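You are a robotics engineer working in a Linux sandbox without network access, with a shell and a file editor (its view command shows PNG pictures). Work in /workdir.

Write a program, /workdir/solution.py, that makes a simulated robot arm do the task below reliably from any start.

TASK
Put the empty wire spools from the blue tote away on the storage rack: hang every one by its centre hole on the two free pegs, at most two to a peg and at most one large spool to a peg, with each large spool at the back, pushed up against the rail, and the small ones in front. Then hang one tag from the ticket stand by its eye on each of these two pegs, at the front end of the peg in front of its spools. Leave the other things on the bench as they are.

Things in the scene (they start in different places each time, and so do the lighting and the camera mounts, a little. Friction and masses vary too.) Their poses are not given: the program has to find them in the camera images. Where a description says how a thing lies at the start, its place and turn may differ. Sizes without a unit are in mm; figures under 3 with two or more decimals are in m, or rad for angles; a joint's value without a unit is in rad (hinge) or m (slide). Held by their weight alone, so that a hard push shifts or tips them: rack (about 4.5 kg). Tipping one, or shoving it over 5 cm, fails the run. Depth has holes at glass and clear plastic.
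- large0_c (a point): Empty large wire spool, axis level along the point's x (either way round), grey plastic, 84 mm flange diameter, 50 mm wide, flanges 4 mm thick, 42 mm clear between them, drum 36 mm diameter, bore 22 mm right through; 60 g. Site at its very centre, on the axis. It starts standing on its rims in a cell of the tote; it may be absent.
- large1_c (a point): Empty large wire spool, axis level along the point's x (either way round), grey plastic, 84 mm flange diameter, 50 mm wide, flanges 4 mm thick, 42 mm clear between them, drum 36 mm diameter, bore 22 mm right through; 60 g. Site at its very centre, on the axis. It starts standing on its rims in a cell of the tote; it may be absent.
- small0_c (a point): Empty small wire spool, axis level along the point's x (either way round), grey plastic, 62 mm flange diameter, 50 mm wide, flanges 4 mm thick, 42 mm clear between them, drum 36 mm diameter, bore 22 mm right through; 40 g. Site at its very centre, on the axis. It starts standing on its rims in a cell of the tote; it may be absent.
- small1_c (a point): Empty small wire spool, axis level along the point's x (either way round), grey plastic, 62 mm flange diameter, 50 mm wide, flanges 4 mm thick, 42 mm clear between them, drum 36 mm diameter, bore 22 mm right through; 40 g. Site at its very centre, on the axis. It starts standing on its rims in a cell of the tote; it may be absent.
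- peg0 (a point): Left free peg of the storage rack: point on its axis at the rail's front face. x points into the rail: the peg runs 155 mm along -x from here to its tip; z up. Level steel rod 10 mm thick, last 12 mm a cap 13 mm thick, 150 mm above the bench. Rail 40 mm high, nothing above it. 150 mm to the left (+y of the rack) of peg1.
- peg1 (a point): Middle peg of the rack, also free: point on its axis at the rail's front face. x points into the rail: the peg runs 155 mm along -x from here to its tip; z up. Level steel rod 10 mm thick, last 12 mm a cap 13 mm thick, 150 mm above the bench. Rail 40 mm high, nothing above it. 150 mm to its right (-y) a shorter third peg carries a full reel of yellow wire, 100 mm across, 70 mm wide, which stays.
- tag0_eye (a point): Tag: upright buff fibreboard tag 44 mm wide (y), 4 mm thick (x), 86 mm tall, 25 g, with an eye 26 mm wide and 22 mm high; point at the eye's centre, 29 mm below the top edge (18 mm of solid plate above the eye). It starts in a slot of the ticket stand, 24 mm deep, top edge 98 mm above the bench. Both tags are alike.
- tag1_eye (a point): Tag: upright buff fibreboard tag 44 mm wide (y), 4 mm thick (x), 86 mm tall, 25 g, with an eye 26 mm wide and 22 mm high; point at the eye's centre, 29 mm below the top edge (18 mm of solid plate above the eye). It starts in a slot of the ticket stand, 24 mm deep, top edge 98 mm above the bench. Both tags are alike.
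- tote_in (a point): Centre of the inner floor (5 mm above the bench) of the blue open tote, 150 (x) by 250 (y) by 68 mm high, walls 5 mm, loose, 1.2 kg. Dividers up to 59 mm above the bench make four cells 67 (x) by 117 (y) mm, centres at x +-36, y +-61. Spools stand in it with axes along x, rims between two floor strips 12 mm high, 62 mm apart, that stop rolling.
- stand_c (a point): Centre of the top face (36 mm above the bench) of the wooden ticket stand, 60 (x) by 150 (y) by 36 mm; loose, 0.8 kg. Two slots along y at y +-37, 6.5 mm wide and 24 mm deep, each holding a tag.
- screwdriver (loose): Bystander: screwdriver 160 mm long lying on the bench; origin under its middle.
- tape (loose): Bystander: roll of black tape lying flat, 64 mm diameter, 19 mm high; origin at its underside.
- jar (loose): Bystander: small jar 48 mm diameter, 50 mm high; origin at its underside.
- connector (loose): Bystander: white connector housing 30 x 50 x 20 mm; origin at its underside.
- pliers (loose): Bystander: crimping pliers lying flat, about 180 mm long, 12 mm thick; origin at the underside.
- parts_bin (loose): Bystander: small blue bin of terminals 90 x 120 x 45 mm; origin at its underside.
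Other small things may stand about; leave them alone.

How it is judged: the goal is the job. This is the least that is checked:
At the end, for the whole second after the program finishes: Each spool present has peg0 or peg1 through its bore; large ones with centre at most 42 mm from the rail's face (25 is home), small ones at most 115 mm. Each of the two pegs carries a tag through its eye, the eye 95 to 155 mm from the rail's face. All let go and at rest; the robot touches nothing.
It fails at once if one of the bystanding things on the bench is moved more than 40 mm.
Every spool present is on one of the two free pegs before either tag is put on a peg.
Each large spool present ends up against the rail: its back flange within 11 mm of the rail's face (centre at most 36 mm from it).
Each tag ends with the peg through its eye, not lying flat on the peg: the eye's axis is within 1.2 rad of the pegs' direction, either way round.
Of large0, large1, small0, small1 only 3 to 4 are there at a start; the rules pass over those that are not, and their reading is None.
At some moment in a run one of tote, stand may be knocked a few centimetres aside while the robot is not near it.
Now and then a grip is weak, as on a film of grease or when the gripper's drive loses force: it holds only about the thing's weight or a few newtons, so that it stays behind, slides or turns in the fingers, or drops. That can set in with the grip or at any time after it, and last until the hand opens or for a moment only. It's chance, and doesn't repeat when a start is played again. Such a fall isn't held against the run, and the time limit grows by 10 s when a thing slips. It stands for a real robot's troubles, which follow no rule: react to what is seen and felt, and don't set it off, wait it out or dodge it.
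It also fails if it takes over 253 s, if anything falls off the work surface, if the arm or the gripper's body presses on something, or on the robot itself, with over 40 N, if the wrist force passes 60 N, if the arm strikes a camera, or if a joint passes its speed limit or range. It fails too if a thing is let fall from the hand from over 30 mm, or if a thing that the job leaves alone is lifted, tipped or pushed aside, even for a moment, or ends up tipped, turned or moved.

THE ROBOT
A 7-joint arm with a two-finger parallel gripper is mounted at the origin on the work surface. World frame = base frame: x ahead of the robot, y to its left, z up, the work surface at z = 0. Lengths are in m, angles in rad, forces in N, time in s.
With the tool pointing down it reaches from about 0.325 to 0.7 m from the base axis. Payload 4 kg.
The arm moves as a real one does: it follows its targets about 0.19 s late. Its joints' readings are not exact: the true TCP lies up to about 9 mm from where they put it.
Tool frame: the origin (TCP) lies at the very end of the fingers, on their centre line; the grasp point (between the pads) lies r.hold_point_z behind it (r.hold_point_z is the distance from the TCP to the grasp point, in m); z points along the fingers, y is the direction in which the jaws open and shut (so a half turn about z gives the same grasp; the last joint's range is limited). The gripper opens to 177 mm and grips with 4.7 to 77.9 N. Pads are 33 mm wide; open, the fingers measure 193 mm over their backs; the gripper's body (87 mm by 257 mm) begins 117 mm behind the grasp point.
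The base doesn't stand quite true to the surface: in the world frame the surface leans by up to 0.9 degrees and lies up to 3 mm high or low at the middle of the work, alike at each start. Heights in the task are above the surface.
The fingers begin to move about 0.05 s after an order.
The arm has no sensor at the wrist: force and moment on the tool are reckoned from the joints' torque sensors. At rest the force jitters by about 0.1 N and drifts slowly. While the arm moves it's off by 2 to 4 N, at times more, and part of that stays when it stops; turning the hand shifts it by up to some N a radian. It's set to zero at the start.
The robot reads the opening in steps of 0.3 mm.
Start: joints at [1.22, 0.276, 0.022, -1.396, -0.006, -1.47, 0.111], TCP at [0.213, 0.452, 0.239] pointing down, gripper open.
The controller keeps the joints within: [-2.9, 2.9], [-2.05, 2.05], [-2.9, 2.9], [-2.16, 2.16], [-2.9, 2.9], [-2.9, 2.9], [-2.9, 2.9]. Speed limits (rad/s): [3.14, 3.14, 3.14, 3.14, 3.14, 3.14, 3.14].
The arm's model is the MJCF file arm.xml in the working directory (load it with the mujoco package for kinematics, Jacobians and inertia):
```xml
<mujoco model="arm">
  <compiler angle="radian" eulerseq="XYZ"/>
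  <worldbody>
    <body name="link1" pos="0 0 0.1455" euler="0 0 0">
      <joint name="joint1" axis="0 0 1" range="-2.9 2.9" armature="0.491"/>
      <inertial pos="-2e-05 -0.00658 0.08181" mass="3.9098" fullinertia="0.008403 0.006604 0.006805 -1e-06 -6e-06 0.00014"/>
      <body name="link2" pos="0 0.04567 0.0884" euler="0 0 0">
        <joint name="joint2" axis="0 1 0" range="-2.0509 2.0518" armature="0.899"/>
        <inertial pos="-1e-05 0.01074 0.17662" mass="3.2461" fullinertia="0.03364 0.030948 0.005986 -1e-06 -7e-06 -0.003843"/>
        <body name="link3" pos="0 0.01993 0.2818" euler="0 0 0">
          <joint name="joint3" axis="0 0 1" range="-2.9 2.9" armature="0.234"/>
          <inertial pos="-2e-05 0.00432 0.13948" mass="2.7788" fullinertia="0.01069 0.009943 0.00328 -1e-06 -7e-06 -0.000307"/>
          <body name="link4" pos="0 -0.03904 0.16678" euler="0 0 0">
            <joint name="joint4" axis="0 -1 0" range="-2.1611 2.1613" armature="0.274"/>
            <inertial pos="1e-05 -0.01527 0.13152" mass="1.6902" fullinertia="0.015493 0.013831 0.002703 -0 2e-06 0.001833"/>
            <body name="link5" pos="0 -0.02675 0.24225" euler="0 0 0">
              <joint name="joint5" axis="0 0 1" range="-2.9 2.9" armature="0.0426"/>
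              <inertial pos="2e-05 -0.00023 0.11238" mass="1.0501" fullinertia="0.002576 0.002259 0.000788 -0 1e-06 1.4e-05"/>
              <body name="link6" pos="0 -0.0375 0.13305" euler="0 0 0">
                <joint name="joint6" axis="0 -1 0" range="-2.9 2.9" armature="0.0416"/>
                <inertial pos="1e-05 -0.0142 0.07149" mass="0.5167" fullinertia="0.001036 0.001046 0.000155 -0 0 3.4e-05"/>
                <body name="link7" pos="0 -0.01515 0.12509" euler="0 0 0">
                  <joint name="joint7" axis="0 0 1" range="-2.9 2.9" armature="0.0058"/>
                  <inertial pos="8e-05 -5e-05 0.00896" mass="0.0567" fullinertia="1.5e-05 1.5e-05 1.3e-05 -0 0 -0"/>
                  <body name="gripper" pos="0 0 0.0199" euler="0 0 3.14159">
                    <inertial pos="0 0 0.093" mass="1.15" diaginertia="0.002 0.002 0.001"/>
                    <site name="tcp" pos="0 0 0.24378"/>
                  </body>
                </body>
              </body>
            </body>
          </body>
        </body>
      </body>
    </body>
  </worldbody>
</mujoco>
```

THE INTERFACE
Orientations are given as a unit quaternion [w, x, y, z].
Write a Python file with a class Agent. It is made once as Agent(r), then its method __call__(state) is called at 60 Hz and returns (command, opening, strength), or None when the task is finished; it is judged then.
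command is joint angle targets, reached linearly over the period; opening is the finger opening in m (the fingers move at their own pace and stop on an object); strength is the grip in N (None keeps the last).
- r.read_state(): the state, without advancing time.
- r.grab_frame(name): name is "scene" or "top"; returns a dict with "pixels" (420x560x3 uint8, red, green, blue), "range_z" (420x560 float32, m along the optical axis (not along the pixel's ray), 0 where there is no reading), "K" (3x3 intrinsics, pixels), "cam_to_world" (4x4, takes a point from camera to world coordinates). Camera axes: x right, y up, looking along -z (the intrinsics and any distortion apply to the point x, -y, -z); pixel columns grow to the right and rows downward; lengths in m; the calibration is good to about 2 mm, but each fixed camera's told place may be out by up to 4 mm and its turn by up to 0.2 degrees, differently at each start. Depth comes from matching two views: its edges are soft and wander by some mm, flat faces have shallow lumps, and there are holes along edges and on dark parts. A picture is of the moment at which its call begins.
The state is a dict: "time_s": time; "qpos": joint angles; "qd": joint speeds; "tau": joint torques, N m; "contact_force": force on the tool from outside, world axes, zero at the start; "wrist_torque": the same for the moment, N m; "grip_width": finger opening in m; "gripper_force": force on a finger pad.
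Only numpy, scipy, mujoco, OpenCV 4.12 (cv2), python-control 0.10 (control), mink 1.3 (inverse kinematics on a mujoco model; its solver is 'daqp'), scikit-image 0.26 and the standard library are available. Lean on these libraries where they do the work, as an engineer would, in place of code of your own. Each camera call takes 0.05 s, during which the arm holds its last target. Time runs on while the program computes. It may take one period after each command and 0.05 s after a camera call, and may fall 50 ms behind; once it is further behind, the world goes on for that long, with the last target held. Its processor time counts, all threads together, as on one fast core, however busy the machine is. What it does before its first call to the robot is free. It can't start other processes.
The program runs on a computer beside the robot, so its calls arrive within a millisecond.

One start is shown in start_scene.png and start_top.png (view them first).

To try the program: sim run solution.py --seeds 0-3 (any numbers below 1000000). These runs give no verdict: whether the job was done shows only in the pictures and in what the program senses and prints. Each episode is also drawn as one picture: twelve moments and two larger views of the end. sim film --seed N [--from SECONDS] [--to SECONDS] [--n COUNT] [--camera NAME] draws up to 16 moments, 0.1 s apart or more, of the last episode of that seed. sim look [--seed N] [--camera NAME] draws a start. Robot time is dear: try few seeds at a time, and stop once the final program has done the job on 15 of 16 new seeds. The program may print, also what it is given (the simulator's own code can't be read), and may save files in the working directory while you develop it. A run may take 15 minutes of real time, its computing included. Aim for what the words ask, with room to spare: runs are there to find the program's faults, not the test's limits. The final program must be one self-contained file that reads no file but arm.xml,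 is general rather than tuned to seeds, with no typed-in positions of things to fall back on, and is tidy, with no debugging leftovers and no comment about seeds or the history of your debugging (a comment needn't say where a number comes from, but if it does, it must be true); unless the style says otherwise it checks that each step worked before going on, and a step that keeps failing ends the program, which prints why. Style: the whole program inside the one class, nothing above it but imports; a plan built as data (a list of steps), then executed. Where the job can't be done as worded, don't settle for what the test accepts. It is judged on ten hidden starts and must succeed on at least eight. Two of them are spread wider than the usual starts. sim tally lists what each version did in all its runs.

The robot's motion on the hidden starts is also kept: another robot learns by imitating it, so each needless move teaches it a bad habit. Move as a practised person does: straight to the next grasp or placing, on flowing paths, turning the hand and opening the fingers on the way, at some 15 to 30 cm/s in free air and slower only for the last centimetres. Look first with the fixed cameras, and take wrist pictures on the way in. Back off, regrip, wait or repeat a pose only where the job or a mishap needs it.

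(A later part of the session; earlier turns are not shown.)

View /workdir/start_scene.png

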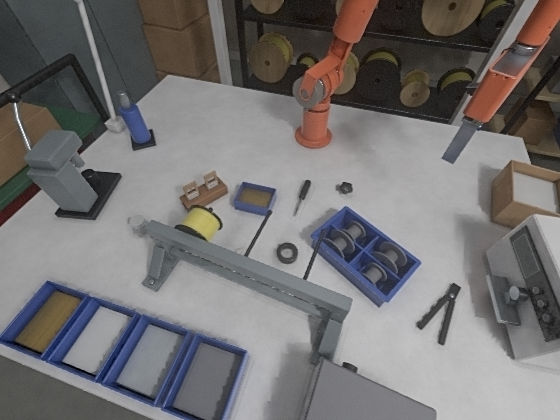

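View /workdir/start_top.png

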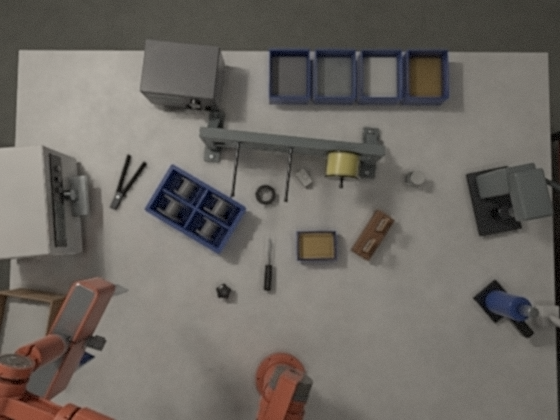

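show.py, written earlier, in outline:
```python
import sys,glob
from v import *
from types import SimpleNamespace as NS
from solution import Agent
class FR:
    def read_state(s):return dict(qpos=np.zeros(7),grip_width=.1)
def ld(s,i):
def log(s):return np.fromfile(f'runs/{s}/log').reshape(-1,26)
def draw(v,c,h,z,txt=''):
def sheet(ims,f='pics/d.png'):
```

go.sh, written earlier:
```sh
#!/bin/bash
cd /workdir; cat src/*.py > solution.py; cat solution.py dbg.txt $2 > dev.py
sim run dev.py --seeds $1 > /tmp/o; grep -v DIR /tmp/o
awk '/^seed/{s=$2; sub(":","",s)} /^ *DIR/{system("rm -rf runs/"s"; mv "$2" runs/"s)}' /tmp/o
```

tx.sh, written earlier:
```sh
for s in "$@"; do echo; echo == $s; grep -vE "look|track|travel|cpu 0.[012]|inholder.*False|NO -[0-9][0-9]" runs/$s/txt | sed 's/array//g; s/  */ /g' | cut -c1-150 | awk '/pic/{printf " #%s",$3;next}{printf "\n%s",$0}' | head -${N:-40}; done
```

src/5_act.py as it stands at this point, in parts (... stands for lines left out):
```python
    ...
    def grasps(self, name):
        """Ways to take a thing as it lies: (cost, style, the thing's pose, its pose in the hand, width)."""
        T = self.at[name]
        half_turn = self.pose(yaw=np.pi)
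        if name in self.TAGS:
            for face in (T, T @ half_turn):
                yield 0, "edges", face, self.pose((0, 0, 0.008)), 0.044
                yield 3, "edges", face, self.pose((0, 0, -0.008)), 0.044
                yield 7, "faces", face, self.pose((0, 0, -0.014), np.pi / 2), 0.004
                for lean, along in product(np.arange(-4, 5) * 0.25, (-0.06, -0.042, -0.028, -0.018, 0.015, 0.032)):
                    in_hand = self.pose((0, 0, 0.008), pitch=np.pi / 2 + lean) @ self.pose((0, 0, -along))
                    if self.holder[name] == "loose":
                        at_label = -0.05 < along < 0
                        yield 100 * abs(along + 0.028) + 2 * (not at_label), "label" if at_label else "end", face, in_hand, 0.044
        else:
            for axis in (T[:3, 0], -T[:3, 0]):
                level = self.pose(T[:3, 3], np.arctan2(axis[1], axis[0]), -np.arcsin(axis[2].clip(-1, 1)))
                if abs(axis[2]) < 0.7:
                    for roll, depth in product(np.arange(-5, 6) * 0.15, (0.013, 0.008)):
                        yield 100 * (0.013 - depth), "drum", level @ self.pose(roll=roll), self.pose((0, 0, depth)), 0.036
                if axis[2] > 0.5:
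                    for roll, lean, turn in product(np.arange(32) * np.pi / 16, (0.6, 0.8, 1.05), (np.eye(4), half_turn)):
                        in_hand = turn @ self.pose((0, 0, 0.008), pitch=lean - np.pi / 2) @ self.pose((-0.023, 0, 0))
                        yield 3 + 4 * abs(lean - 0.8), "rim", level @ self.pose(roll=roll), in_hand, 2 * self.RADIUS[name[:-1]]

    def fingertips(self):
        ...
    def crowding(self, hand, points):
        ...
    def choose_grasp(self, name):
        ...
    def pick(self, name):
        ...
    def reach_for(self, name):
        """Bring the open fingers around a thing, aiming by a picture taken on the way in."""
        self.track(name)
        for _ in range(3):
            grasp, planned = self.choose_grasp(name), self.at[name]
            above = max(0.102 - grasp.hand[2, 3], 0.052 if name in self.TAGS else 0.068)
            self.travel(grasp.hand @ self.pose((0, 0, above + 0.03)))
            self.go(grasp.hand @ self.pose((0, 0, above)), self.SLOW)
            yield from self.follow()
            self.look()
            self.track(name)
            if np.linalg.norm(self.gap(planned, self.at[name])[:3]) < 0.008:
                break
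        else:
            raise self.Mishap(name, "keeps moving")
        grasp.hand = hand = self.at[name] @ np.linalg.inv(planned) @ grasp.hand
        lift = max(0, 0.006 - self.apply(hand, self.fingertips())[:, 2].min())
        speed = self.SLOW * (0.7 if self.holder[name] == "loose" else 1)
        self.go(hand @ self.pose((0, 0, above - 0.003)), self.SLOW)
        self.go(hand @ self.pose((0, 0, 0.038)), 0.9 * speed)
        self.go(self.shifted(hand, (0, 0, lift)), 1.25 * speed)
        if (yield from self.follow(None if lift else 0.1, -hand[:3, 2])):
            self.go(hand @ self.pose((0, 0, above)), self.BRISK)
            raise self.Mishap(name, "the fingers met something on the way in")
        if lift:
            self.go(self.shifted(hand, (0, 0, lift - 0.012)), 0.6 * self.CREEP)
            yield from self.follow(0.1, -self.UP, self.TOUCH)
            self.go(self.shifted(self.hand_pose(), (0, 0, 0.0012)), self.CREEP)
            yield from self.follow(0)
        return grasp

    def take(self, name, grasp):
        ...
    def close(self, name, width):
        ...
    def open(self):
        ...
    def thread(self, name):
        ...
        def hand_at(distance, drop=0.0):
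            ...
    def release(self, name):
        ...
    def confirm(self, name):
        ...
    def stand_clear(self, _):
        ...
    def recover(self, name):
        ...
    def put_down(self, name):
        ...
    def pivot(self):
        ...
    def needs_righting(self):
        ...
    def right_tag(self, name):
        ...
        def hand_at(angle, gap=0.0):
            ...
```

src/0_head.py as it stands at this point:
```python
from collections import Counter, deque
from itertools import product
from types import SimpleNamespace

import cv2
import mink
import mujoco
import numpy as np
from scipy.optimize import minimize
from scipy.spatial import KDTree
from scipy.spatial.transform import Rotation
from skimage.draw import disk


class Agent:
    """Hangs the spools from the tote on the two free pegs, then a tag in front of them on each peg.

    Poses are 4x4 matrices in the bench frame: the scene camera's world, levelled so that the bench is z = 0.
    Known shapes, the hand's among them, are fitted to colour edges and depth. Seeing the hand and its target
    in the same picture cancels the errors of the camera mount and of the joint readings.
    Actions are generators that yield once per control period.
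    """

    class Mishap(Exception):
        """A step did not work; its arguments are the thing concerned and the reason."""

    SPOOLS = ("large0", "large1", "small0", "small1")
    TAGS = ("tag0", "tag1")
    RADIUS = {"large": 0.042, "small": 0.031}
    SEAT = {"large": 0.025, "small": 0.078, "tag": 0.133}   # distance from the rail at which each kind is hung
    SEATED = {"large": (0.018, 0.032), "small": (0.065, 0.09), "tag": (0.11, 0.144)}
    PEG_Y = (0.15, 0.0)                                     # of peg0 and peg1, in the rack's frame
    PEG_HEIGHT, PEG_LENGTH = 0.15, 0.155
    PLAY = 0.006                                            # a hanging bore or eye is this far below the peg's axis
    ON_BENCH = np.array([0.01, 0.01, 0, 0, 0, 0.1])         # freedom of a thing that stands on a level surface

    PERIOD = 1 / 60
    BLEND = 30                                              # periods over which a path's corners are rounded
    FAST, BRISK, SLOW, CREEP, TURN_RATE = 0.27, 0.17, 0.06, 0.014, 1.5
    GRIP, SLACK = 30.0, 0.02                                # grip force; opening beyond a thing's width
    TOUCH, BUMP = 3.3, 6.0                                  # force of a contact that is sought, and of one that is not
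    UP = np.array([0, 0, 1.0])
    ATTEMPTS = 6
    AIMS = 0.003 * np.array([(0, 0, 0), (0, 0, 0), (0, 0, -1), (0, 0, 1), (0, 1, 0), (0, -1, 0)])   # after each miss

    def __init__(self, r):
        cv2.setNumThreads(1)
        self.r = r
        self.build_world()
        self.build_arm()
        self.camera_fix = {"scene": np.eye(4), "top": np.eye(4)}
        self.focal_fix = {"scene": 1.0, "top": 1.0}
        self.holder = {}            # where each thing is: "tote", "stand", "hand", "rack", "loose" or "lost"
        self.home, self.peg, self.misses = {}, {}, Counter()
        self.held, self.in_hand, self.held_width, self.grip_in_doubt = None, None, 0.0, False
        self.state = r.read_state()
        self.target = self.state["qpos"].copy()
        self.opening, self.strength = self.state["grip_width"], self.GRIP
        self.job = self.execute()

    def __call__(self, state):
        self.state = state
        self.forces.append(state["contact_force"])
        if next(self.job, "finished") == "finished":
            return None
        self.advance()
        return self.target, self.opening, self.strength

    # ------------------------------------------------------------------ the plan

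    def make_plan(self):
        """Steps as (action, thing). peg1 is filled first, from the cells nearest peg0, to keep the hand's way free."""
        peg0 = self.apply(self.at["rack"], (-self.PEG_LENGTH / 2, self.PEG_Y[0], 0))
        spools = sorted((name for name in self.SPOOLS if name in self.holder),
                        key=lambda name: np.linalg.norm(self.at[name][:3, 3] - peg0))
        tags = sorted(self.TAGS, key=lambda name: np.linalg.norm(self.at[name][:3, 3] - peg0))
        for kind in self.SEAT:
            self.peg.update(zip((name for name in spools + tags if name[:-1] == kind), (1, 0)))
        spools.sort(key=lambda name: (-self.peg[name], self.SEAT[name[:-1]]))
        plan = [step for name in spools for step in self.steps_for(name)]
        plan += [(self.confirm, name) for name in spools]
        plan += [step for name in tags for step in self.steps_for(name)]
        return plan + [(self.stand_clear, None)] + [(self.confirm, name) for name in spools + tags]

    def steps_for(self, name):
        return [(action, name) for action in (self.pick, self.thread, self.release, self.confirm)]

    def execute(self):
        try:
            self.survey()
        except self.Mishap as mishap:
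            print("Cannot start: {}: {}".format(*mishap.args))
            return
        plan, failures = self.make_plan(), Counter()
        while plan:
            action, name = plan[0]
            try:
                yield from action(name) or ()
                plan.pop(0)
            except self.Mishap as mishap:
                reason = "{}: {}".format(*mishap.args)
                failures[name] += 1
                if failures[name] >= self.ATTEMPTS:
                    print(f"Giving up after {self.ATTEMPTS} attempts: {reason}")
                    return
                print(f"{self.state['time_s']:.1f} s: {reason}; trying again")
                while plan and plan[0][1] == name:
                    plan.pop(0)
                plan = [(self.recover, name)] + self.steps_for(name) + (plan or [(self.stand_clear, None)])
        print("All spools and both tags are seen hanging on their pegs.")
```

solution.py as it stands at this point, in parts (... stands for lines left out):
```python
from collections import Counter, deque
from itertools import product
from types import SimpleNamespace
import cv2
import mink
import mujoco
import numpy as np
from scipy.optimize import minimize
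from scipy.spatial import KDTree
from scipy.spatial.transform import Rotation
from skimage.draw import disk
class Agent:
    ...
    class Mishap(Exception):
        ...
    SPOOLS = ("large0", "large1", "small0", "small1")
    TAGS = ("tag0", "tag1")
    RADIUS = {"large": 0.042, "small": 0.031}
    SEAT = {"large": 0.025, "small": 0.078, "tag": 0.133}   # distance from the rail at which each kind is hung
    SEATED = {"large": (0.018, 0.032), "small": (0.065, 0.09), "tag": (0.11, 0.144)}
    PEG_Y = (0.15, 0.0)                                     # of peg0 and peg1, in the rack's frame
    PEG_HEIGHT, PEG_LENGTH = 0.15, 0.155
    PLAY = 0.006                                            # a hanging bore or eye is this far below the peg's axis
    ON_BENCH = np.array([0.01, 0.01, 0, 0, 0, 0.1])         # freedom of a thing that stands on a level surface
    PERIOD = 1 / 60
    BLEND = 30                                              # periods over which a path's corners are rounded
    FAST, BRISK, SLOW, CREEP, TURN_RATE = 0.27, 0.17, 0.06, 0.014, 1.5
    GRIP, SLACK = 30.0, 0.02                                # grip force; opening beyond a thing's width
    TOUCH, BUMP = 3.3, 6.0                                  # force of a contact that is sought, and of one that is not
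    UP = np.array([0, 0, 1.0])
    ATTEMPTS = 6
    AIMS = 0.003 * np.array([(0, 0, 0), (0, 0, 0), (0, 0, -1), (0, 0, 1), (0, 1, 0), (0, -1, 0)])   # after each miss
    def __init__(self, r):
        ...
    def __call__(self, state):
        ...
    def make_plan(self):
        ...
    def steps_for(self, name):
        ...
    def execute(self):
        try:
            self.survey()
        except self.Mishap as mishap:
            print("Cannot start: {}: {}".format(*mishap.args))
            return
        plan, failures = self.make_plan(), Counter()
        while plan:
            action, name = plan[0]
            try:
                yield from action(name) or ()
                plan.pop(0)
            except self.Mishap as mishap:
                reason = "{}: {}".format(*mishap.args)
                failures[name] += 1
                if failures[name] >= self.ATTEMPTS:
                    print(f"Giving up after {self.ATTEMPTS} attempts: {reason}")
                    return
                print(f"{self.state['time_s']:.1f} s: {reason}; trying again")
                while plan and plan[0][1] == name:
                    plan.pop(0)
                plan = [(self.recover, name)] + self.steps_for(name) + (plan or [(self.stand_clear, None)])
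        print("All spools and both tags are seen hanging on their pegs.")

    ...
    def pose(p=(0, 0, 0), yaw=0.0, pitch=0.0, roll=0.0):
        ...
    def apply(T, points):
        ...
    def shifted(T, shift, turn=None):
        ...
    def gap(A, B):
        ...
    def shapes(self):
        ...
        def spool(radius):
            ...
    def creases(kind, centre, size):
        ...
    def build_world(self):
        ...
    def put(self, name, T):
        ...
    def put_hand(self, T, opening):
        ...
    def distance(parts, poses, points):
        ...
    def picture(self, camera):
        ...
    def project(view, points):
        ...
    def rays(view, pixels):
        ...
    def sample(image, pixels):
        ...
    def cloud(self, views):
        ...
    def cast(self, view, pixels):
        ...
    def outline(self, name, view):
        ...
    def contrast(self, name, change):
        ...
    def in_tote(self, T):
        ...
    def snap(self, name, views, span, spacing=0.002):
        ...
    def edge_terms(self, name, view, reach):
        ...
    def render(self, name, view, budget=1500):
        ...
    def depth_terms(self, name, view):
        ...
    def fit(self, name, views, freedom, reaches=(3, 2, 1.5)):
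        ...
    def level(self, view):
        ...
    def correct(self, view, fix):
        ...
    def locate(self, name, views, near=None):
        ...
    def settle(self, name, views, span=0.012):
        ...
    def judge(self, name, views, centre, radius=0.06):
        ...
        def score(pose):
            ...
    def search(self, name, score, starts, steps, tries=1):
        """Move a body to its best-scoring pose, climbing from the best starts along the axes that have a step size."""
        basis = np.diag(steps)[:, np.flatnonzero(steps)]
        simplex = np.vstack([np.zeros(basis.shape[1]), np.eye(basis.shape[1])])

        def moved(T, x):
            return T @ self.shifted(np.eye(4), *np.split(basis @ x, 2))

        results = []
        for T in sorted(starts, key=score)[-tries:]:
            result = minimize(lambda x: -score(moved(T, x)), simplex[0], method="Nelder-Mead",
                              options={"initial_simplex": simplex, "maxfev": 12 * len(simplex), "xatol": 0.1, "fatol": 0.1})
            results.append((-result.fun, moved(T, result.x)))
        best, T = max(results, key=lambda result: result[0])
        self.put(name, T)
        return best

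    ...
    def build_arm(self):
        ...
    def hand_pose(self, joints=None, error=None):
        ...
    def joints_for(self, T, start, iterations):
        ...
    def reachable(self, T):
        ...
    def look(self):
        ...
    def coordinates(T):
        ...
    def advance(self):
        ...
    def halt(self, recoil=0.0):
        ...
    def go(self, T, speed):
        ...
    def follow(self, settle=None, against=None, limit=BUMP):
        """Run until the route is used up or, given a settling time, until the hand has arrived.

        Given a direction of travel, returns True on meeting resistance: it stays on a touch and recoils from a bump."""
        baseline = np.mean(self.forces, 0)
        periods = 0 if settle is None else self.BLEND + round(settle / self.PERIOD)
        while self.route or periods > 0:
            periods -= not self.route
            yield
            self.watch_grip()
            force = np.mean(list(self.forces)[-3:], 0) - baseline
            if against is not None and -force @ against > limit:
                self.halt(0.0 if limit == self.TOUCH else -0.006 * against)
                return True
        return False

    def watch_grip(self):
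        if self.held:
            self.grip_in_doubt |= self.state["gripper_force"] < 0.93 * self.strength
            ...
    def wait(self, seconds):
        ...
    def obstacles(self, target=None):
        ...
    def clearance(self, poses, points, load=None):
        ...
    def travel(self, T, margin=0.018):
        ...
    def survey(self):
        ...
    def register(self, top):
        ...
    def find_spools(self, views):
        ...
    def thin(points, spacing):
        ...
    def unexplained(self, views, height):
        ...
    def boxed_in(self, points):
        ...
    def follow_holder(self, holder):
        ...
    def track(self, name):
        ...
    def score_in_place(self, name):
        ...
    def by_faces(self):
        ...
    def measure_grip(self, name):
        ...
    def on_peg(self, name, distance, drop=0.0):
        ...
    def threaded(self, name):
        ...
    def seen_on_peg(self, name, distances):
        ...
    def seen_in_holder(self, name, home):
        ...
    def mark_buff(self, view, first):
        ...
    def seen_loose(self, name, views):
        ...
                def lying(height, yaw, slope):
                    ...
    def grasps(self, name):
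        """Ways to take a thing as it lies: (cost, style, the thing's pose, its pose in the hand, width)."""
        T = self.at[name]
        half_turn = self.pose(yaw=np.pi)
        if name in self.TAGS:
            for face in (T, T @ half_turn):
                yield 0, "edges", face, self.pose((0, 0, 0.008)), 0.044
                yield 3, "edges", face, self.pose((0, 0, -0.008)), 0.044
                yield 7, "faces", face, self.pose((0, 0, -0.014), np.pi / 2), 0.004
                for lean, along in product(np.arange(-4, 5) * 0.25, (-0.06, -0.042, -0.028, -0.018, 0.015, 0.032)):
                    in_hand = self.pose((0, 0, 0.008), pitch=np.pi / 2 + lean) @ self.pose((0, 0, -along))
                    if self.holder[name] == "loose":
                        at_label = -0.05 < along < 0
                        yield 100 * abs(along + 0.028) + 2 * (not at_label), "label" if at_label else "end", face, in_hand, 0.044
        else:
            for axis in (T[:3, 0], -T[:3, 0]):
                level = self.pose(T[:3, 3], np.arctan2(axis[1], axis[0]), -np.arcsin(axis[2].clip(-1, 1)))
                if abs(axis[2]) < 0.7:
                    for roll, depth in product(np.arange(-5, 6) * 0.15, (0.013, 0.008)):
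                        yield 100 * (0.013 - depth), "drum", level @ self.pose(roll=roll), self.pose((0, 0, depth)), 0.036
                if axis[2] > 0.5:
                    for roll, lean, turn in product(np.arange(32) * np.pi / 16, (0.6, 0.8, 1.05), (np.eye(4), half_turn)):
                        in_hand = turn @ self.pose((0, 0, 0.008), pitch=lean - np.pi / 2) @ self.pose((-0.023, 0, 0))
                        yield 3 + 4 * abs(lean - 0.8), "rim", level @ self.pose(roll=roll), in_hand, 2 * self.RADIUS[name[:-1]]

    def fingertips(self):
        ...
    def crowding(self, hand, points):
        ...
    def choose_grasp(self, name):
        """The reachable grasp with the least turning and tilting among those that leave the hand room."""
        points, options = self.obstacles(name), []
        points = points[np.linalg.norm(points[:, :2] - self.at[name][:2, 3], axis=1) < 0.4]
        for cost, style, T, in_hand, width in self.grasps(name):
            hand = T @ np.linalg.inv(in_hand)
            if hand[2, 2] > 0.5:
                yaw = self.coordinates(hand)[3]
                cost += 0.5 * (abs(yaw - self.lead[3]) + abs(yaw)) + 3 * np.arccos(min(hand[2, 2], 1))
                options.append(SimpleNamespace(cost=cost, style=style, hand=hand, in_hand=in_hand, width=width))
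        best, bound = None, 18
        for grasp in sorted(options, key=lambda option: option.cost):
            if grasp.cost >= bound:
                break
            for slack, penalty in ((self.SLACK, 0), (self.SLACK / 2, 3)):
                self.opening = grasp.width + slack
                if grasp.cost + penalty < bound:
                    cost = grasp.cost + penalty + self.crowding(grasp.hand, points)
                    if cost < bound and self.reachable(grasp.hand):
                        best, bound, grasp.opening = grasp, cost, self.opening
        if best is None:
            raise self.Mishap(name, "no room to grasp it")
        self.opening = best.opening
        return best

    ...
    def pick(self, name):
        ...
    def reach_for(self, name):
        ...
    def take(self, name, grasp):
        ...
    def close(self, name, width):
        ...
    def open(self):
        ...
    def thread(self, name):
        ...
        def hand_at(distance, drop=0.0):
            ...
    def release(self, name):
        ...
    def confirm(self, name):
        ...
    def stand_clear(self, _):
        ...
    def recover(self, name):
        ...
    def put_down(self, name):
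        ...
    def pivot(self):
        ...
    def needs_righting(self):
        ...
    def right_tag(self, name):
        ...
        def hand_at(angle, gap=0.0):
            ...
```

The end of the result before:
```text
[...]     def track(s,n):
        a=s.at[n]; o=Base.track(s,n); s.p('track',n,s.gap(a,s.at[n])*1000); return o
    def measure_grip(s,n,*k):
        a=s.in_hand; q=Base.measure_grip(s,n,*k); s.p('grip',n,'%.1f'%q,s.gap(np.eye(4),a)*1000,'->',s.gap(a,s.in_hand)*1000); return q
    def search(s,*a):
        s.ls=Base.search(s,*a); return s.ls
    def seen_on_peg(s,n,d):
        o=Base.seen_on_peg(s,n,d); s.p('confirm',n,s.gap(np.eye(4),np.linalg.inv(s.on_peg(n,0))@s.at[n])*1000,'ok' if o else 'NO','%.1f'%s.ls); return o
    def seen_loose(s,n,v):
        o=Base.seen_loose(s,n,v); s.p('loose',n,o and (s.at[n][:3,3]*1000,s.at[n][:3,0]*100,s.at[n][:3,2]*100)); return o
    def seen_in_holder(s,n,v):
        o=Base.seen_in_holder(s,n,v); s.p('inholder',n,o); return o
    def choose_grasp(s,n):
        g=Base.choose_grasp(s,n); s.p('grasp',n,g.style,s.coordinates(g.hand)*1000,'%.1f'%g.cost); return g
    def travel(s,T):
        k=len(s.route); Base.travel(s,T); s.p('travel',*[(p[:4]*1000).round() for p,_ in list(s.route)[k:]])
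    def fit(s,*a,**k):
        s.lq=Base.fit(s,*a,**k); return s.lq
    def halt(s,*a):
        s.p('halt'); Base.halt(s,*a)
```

```bash
cd /workdir && sed -n '/def clearance/,$p' src/3_motion.py; python - <<'E'
from ed import *
rep('src/5_act.py','''            grasp, planned = self.choose_grasp(name), self.at[name]
''','''            start, opening = self.hand_pose(), self.opening
            grasp, planned = self.choose_grasp(name), self.at[name]
''') if False else None
E
cat ed.py
```

```text
    def clearance(self, poses, points, load=None):
        """For each hand pose, the least distance of the hand and of a load (name, pose in hand) from the points."""
        poses, opening = np.array(poses), self.opening or self.held_width
        bodies = [([("box", (0, 0, 0.1955), np.array([0.027, 0.129, 0.049]))] + self.parts["fittings"], poses, 0.2, 0.22),
                  ([("box", (0, side * (opening / 2 + 0.004), 0.068), np.array([0.0165, 0.004, 0.068]))
                    for side in (-1, 1)], poses, 0.06, 0.11)]
        if load:
            bodies.append((self.parts[load[0]], poses @ load[1], 0, 0.09))
        least = np.full(len(poses), 0.03)
        for parts, frames, height, extent in bodies:
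            centres = frames[:, :3, 3] + height * frames[:, :3, 2]
            near = points[np.all((points > centres.min(0) - extent) & (points < centres.max(0) + extent), 1)]
            least = np.minimum(least, self.distance(parts, frames, near).min(1, initial=1))
        return least

    def travel(self, T, margin=0.018):
        """Queue the shortest way to a pose that keeps clear: straight, or bent upward or away from the rack."""
        start, goal = self.route[-1][0] if self.route else self.lead, self.coordinates(T)
        points, load = self.obstacles(), self.held and (self.held, self.in_hand)
        ways = [[start, goal]]
        for up, back in list(product((0, 0.025, 0.05, 0.09, 0.15), (0, 0.03, 0.06, 0.11)))[1:]:
            bend = np.r_[(0, 0, up) - back * self.at["rack"][:3, 0], 0, 0, 0]
            ways += [[start, start + share * (goal - start) + bend, goal] for share in (0, 0.3, 0.7, 1)]
            ways.append([start, start + bend, goal + bend, goal])
        ways.sort(key=lambda way: np.linalg.norm(np.diff(way, axis=0)[:, :3], axis=1).sum())
        best = (-np.inf, None)
        for way in ways:
            run = np.r_[0, np.cumsum(np.linalg.norm(np.diff(way, axis=0) * (1, 1, 1, 0.1, 0.2, 0.2), axis=1))]
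            marks = np.linspace(0, run[-1], int(run[-1] / 0.02) + 3)
            samples = np.column_stack([np.interp(marks, run, column) for column in np.transpose(way)])
            poses = np.tile(np.eye(4), (len(marks), 1, 1))
            poses[:, :3, :3], poses[:, :3, 3] = Rotation.from_euler("ZYX", samples[:, 3:]).as_matrix(), samples[:, :3]
            room = self.clearance(poses, points, load)
            wanted = np.minimum(margin, np.minimum(room[0] + 0.1 * marks, room[-1] + 0.1 * marks[::-1]) - 0.004)
            best = max(best, ((room - wanted).min(), way), key=lambda entry: entry[0])
            if best[0] >= 0:
                break
        self.route.extend((point, self.FAST) for point in best[1][1:])

def rep(f,a,b,n=1):
    f='src/'+f if not '/' in f else f
    s=open(f).read();assert s.count(a)>=1,(f,a);assert n==0 or s.count(a)==n,(f,a,s.count(a));open(f,'w').write(s.replace(a,b))
def between(f,a,b,new):
    s=open('src/'+f).read();i=s.index(a);j=s.index(b,i);open('src/'+f,'w').write(s[:i]+new+s[j:])
```

```bash
cd /workdir && python - <<'E'
from ed import *
rep('5_act.py','''            grasp, planned = self.choose_grasp(name), self.at[name]
''','''            start, opening = self.hand_pose(), self.opening
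            grasp, planned = self.choose_grasp(name), self.at[name]
''')
rep('5_act.py','''            self.go(grasp.hand @ self.pose((0, 0, above)), self.SLOW)
            yield from self.follow()
''','''            self.go(grasp.hand @ self.pose((0, 0, above)), self.SLOW)
            self.opening = opening      # until the fingers are clear of what they last let go
            while self.route and np.linalg.norm(self.gap(start, self.hand_pose())[:3]) < 0.07:
                yield
            self.opening = grasp.opening
            yield from self.follow()
''')
E
./go.sh 15; bash tx.sh 15 | tail -22
```

```text
seed 15: ran (54.33 s, 1.56 s of it while the program computed)
  peaks (forces smoothed over 0.04 s; joint_speed as a share of its limit): {'wrist_N': 10.99, 'joint_speed': 0.64}
  printed:
    32.7 s: small0: the grip went slack; gripping again
    47.8 s: tag0: no room to grasp it; trying again
    49.0 s: tag0: no room to grasp it; trying again
    50.0 s: tag0: no room to grasp it; trying again
    51.0 s: tag0: no room to grasp it; trying again
    52.0 s: tag0: no room to grasp it; trying again
    Giving up after 6 attempts: tag0: no room to grasp it
seed 15 drawn, picture: /workdir/pics/film_82_15.png
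1 run
18.37 grasp large0 drum [ 448.9 364.6 34. -103.2 0. 0. ] 0.1 #7 #8
24.40 grip large0 36.9 [ 0.1 0. 12.8 0. 0. 0. ] -> [0. 0. 0. 0. 0. 0.] #9
27.50 halt
27.50 grip large0 16.1 [ 0.1 0. 12.8 0. 0. 0. ] -> [0. 0. 0. 0. 0. 0.] #10
27.96 confirm large0 [-26.4 1.5 -4.6 -0. 6.5 -3.8] ok 20.2
27.96 grasp small0 drum [521.5 356.9 23. -64.8 0. 0. ] 0.0 #11 #12
32.71 halt
33.41 halt
35.58 grip small0 23.4 [1.1 0. 4.5 0. 0. 0. ] -> [0. 0. 0. 0. 0. 0.] #13
37.88 confirm small0 [-79.6 0.2 -6.9 0. 15. -2.7] ok 9.1
37.88 confirm large1 [-25.7 0.3 -6.1 -0. 10.2 -10.3] ok 22.5
37.88 confirm small1 [-80.4 -1.2 -6.7 0. 11.3 -13.3] ok 10.8
37.88 confirm large0 [-26.2 1.1 -6.1 -0. 11.6 1.8] ok 23.5
37.88 confirm small0 [-79.6 0.3 -6.9 0. 14.8 -2.1] ok 9.3
37.88 grasp tag1 faces [ 551.1 -463.5 83. 1476.5 0. 0. ] 8.5 #14 #15 #16
45.97 grip tag1 7.1 [ 0.2 0. -14.2 0. 0. 1570.8] -> [ 2.8 0. 0. 0. -0.6 0. ] #17
47.80 confirm tag1 [-132.2 -1. -6.1 0. -24.4 -0.9] ok 0.9 #18
49.04 inholder tag0 True #19
50.02 inholder tag0 True #20
51.01 inholder tag0 True #21
51.99 inholder tag0 True #22
52.98 inholder tag0 True #23
```

View /workdir/pics/film_82_15.png

```bash
cd /workdir && python - <<'E'
from show import *
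ims=[]
for i in (15,19):
    v=ld(15,i); print(v.camera); ims.append(draw(v,a.at['tag0'][:3,3]+(0,-.03,.04),80,4,str(i)))
v=ld(15,1);ims.append(draw(v,(.55,-.55,.05),80,4,'top'))
sheet(ims)
ld(15,19);print(a.coordinates(a.at['tag0']),a.coordinates(a.at['stand']))
E
```

View /workdir/pics/d.png

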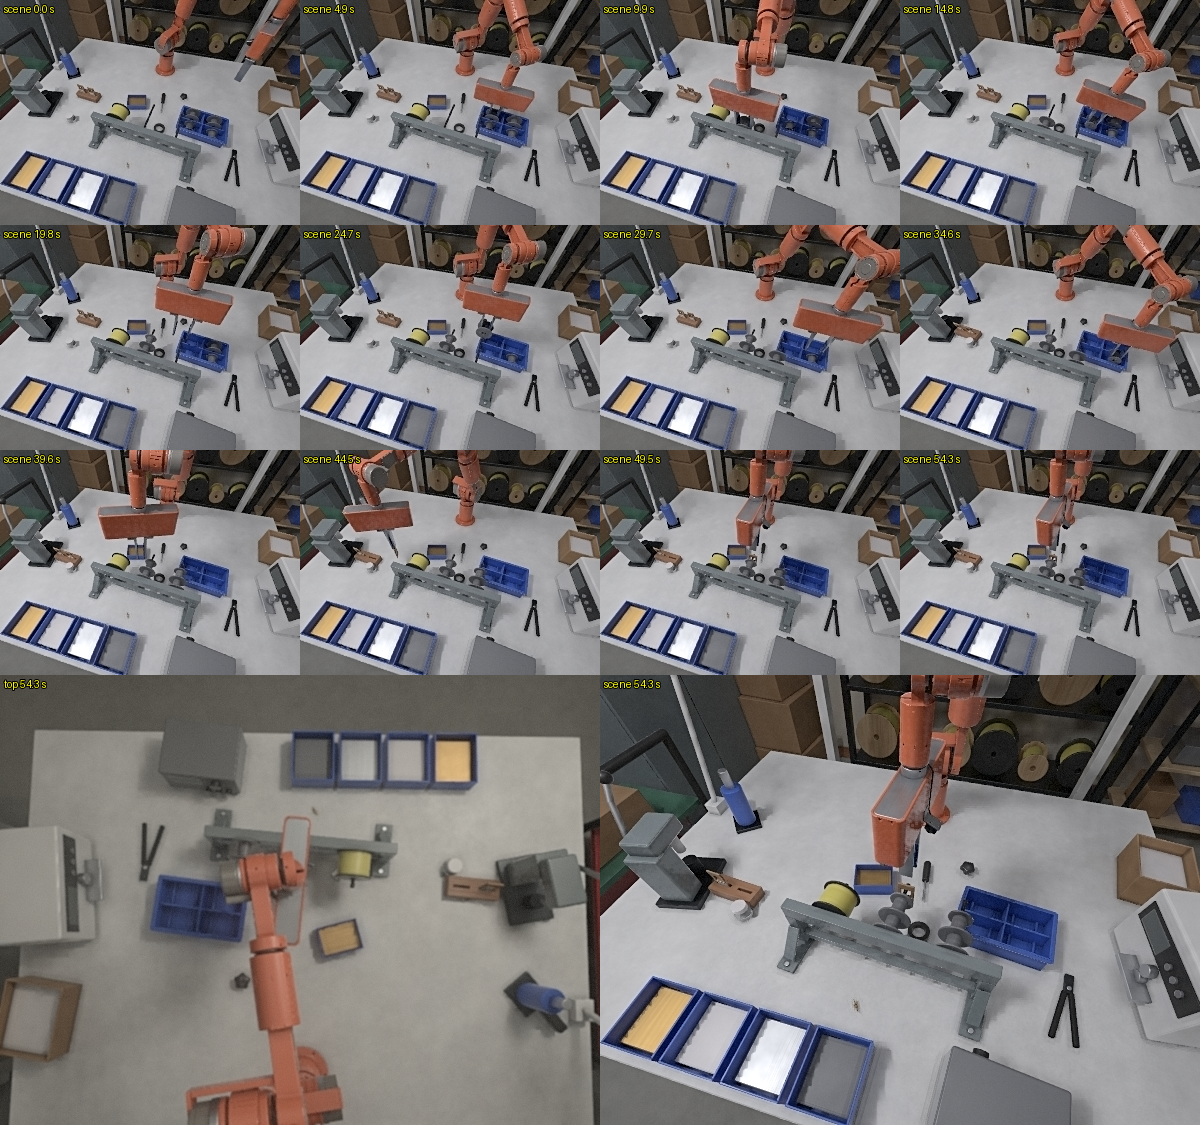

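```text
top
scene
[ 0.5441 -0.5372  0.069  -0.0943  0.      0.    ] [ 0.5476 -0.5004  0.     -0.0943  0.      0.    ]
```

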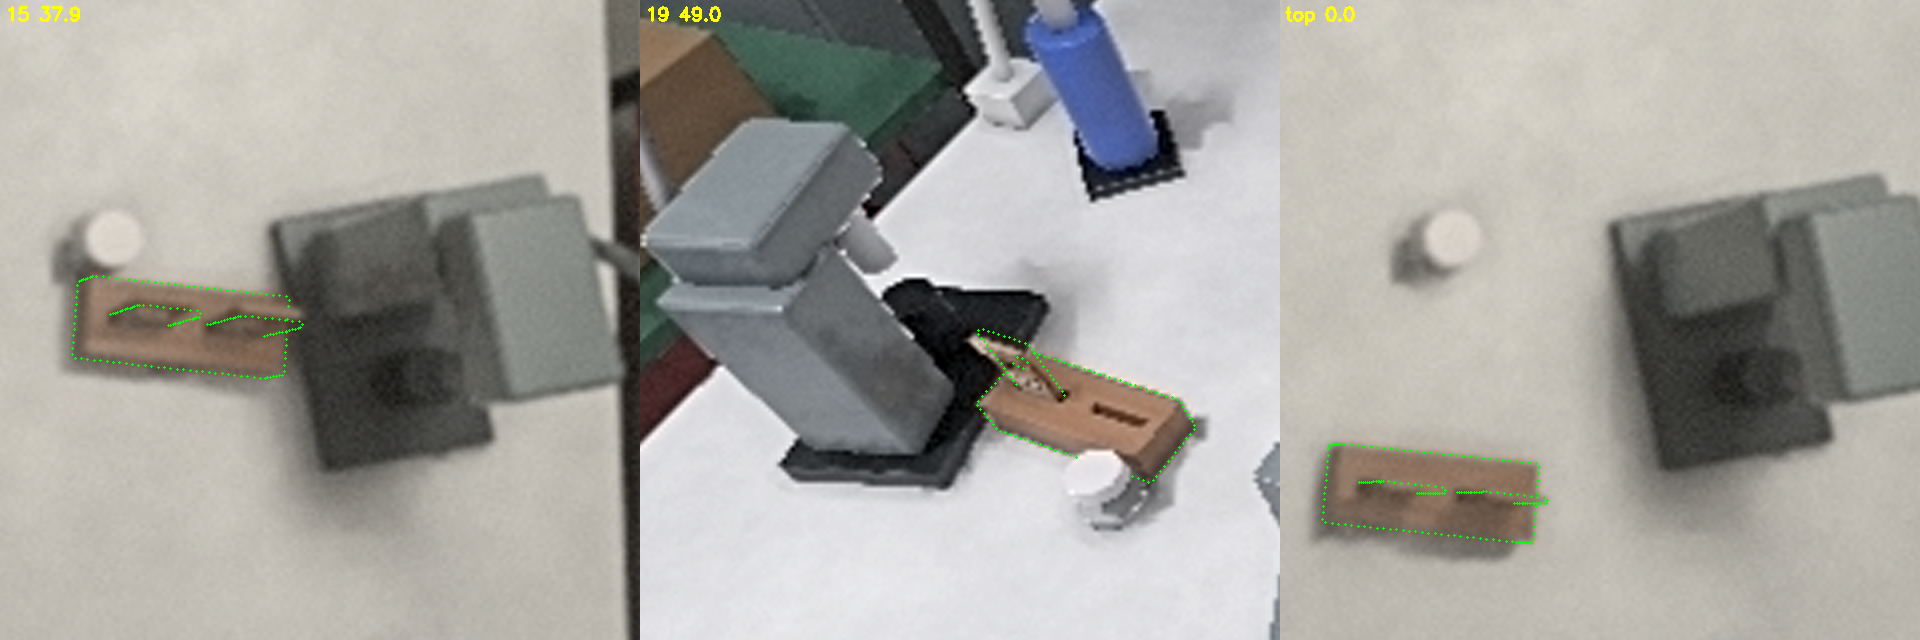

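```bash
cd /workdir && python - <<'E'
from ed import *
rep('5_act.py','''                yield 7, "faces", face, self.pose((0, 0, -0.014), np.pi / 2), 0.004
''','''                for lean in (0, -0.4, 0.4):
                    yield 7, "faces", face, self.pose(pitch=lean) @ self.pose((0, 0, -0.014), np.pi / 2), 0.004
''')
rep('0_head.py','yield from action(name) or ()','yield from action(name)')
E
./go.sh 15; bash tx.sh 15 | tail -14; awk 'length>120{print FILENAME": "FNR": "length}' src/*.py
```

```text
seed 15: ran (59.47 s, 1.48 s of it while the program computed)
  peaks (forces smoothed over 0.04 s; joint_speed as a share of its limit): {'wrist_N': 13.73, 'joint_speed': 0.64}
  printed:
    14.3 s: small1: the grip went slack; gripping again
    All spools and both tags are seen hanging on their pegs.
seed 15 drawn, picture: /workdir/pics/film_83_15.png
1 run
36.84 confirm large0 [-26.6 0.5 -6.2 0. 11.3 -7.2] ok 22.9
36.84 confirm small0 [-79.6 0.8 -6.3 -0. 5. -6.5] ok 10.9
36.84 grasp tag1 faces [ 551.1 -463.2 83. 1476. 0. 0. ] 8.5 #14 #15 #16
44.93 grip tag1 7.6 [ 0.2 0. -14.2 0. 0. 1570.8] -> [ 3.5 0. 0. 0. 11.5 0. ] #17
46.78 confirm tag1 [-133.6 -0.8 -5.8 0.1 105.2 1.2] ok 0.6
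46.78 grasp tag0 faces [ 544.1 -536.9 83. -1665.6 -400. -0. ] 9.0 #18 #19
54.98 grip tag0 8.8 [ -5.7 0. -13.1 313.8 313.8 1547.9] -> [-0.8 0. 0. -0. -9.1 -0. ] #20
56.80 confirm tag0 [-134.1 1.8 -5.9 0. 1.4 0.8] ok 0.6 #21
58.02 confirm large1 [-25.9 -0.5 -6.4 -0. 10.9 -11.7] ok 23.1
58.02 confirm small1 [-81.1 -1.3 -6.4 0. -0.4 -0.3] ok 11.8
58.02 confirm large0 [-26.7 0.7 -6.2 -0. 14.3 1.8] ok 22.4
58.02 confirm small0 [-80.2 0.1 -6.8 0. 8.2 -13.3] ok 11.3
58.02 confirm tag1 [-132.9 0.7 -6.2 -0. -61.2 0. ] ok 3.3
58.02 confirm tag0 [-133.7 1.7 -6.1 -0.1 34.3 -4.9] ok 4.0 #22src/2_vision.py: 67: 121
src/2_vision.py: 234: 122
src/2_vision.py: 254: 124
src/3_motion.py: 133: 122
src/5_act.py: 17: 129
src/5_act.py: 23: 122
src/5_act.py: 25: 122
src/5_act.py: 27: 127
src/5_act.py: 263: 122
src/5_act.py: 287: 124
```

View /workdir/pics/film_83_15.png

```bash
cd /workdir && awk 'length>120{print FILENAME": "$0}' src/*.py
```

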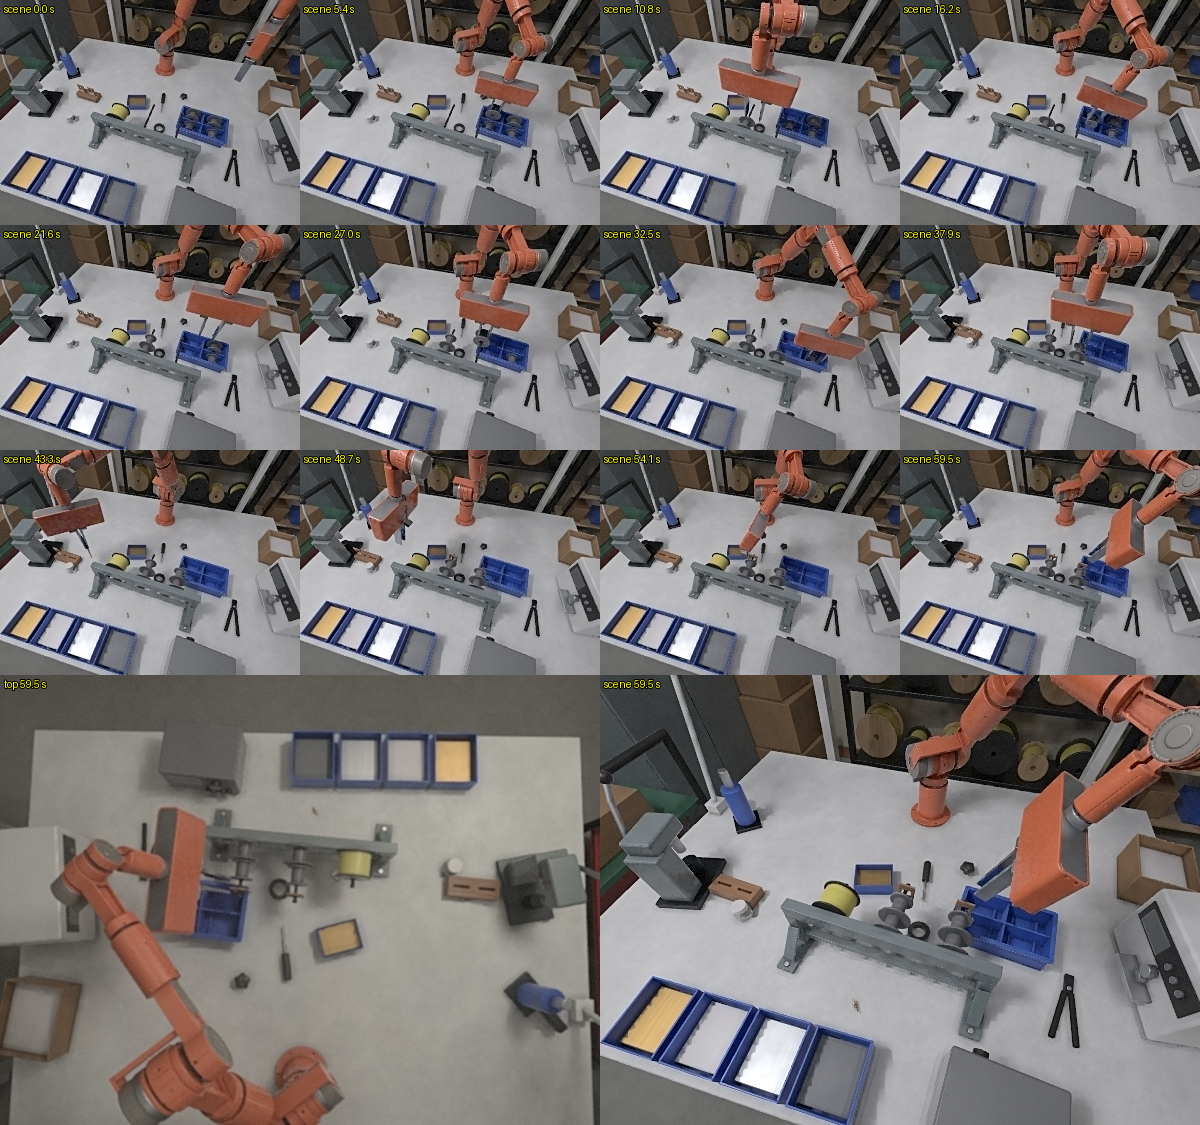

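```text
src/2_vision.py:         """Edge strength of a colour change met on leaving a body's outline; hue, where there is one, ignores shadows."""
src/2_vision.py:                     local = (view.T[:3, 3] + self.rays(view, pixels[hit]) * depth[hit, None] - pose[:3, 3]) @ pose[:3, :3]
src/2_vision.py:                               options={"initial_simplex": simplex, "maxfev": 12 * len(simplex), "xatol": 0.1, "fatol": 0.1})
src/3_motion.py:         bodies = [([("box", (0, 0, 0.1955), np.array([0.027, 0.129, 0.049]))] + self.parts["fittings"], poses, 0.2, 0.22),
src/5_act.py:                         yield 100 * abs(along + 0.028) + 2 * (not at_label), "label" if at_label else "end", face, in_hand, 0.044
src/5_act.py:                         yield 100 * (0.013 - depth), "drum", level @ self.pose(roll=roll), self.pose((0, 0, depth)), 0.036
src/5_act.py:                     for roll, lean, turn in product(np.arange(32) * np.pi / 16, (0.6, 0.8, 1.05), (np.eye(4), half_turn)):
src/5_act.py:                         yield 3 + 4 * abs(lean - 0.8), "rim", level @ self.pose(roll=roll), in_hand, 2 * self.RADIUS[name[:-1]]
src/5_act.py:         lowest = self.apply(hand, np.vstack([self.fingertips(), self.apply(self.in_hand, self.sparse[name])]))[:, 2].min()
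src/5_act.py:         """Turn upright a tag whose top sticks out ahead of the fingers: ease the grip and push the top on the peg's tip."""
```

```bash
cd /workdir && python - <<'E'
from ed import *
rep('2_vision.py','''"""Edge strength of a colour change met on leaving a body's outline; hue, where there is one, ignores shadows."""''','''"""Edge strength of a colour change met on leaving a body; hue, where there is one, ignores shadows."""''')
rep('2_vision.py','''                    local = (view.T[:3, 3] + self.rays(view, pixels[hit]) * depth[hit, None] - pose[:3, 3]) @ pose[:3, :3]
''','''                    points = view.T[:3, 3] + self.rays(view, pixels[hit]) * depth[hit, None]
                    local = (points - pose[:3, 3]) @ pose[:3, :3]
''')
rep('2_vision.py','''            result = minimize(lambda x: -score(moved(T, x)), simplex[0], method="Nelder-Mead",
                              options={"initial_simplex": simplex, "maxfev": 12 * len(simplex), "xatol": 0.1, "fatol": 0.1})
''','''            result = minimize(lambda x: -score(moved(T, x)), simplex[0], method="Nelder-Mead", options=options)
''')
rep('2_vision.py','''np.eye(basis.shape[1])])
''','''np.eye(basis.shape[1])])
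        options = {"initial_simplex": simplex, "maxfev": 12 * len(simplex), "xatol": 0.1, "fatol": 0.1}
''')
between('3_motion.py','        bodies = [([("box", (0, 0, 0.1955)','        if load:','''        housing = [("box", (0, 0, 0.1955), np.array([0.027, 0.129, 0.049]))] + self.parts["fittings"]
        fingers = [("box", (0, side * (opening / 2 + 0.004), 0.068), self.parts["finger0"][0][2]) for side in (-1, 1)]
        bodies = [(housing, poses, 0.2, 0.22), (fingers, poses, 0.06, 0.11)]
''')
rep('5_act.py','''                        at_label = -0.05 < along < 0
                        yield 100 * abs(along + 0.028) + 2 * (not at_label), "label" if at_label else "end", face, in_hand, 0.044
''','''                        style = "label" if -0.05 < along < 0 else "end"
                        yield 100 * abs(along + 0.028) + 2 * (style == "end"), style, face, in_hand, 0.044
''')
rep('5_act.py','''                        yield 100 * (0.013 - depth), "drum", level @ self.pose(roll=roll), self.pose((0, 0, depth)), 0.036
''','''                        in_hand = self.pose((0, 0, depth))
                        yield 100 * (0.013 - depth), "drum", level @ self.pose(roll=roll), in_hand, 0.036
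''')
rep('5_act.py','''                    for roll, lean, turn in product(np.arange(32) * np.pi / 16, (0.6, 0.8, 1.05), (np.eye(4), half_turn)):
''','''                    rolls, width = np.arange(32) * np.pi / 16, 2 * self.RADIUS[name[:-1]]
                    for roll, lean, turn in product(rolls, (0.6, 0.8, 1.05), (np.eye(4), half_turn)):
''')
rep('5_act.py','in_hand, 2 * self.RADIUS[name[:-1]]','in_hand, width')
rep('5_act.py','''        lowest = self.apply(hand, np.vstack([self.fingertips(), self.apply(self.in_hand, self.sparse[name])]))[:, 2].min()
''','''        extremes = np.vstack([self.fingertips(), self.apply(self.in_hand, self.sparse[name])])
        lowest = self.apply(hand, extremes)[:, 2].min()
''')
rep('5_act.py','''"""Turn upright a tag whose top sticks out ahead of the fingers: ease the grip and push the top on the peg's tip."""''','''"""Turn upright a tag that sticks out ahead of the fingers: ease the grip, push its top on the peg's tip."""''')
rep('3_motion.py','''                return True
        return False
''','''                return True
            if against is None and np.linalg.norm(force + baseline) > np.linalg.norm(baseline) + self.CRASH:
                self.halt(0.01 * force / np.linalg.norm(force))
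                raise self.Mishap("hand", "ran into something")
        return False
''')
rep('0_head.py','''    UP = np''','''    CRASH = 18.0                                            # rise in force that stops a move through free air
    UP = np''')
rep('0_head.py','''                if failures[name] >= self.ATTEMPTS:
                    print(f"Giving up after {self.ATTEMPTS} attempts: {reason}")''','''                if name is None or failures[name] >= self.ATTEMPTS:
                    print(f"Giving up at attempt {failures[name]}: {reason}")''')
E
cat src/*.py > solution.py; python -m pyflakes solution.py; awk 'length>120' solution.py; grep -n -i "seed\|debug\|pickle" solution.py; md5sum solution.py; sim run solution.py --seeds 100-103
```

```text
d12a6daa7bc6b6cfd8d4fcac8ca248ed  solution.py
seed 100: ran (57.24 s, 1.23 s of it while the program computed)
  peaks (forces smoothed over 0.04 s; joint_speed as a share of its limit): {'wrist_N': 6.33, 'joint_speed': 0.43}
  printed:
    All spools and both tags are seen hanging on their pegs.
seed 101: ran (55.72 s, 0.93 s of it while the program computed)
  peaks (forces smoothed over 0.04 s; joint_speed as a share of its limit): {'wrist_N': 5.69, 'joint_speed': 0.3}
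  printed:
    All spools and both tags are seen hanging on their pegs.
seed 102: ran (47.66 s, 0.76 s of it while the program computed)
  peaks (forces smoothed over 0.04 s; joint_speed as a share of its limit): {'wrist_N': 7.45, 'joint_speed': 0.21}
  printed:
    All spools and both tags are seen hanging on their pegs.
seed 103: ran (50.08 s, 1.01 s of it while the program computed)
  peaks (forces smoothed over 0.04 s; joint_speed as a share of its limit): {'wrist_N': 4.93, 'joint_speed': 0.19}
  printed:
    All spools and both tags are seen hanging on their pegs.
seed 100 drawn, picture: /workdir/pics/film_87_100.png
seed 101 drawn, picture: /workdir/pics/film_87_101.png
seed 102 drawn, picture: /workdir/pics/film_87_102.png
seed 103 drawn, picture: /workdir/pics/film_87_103.png
4 run
```

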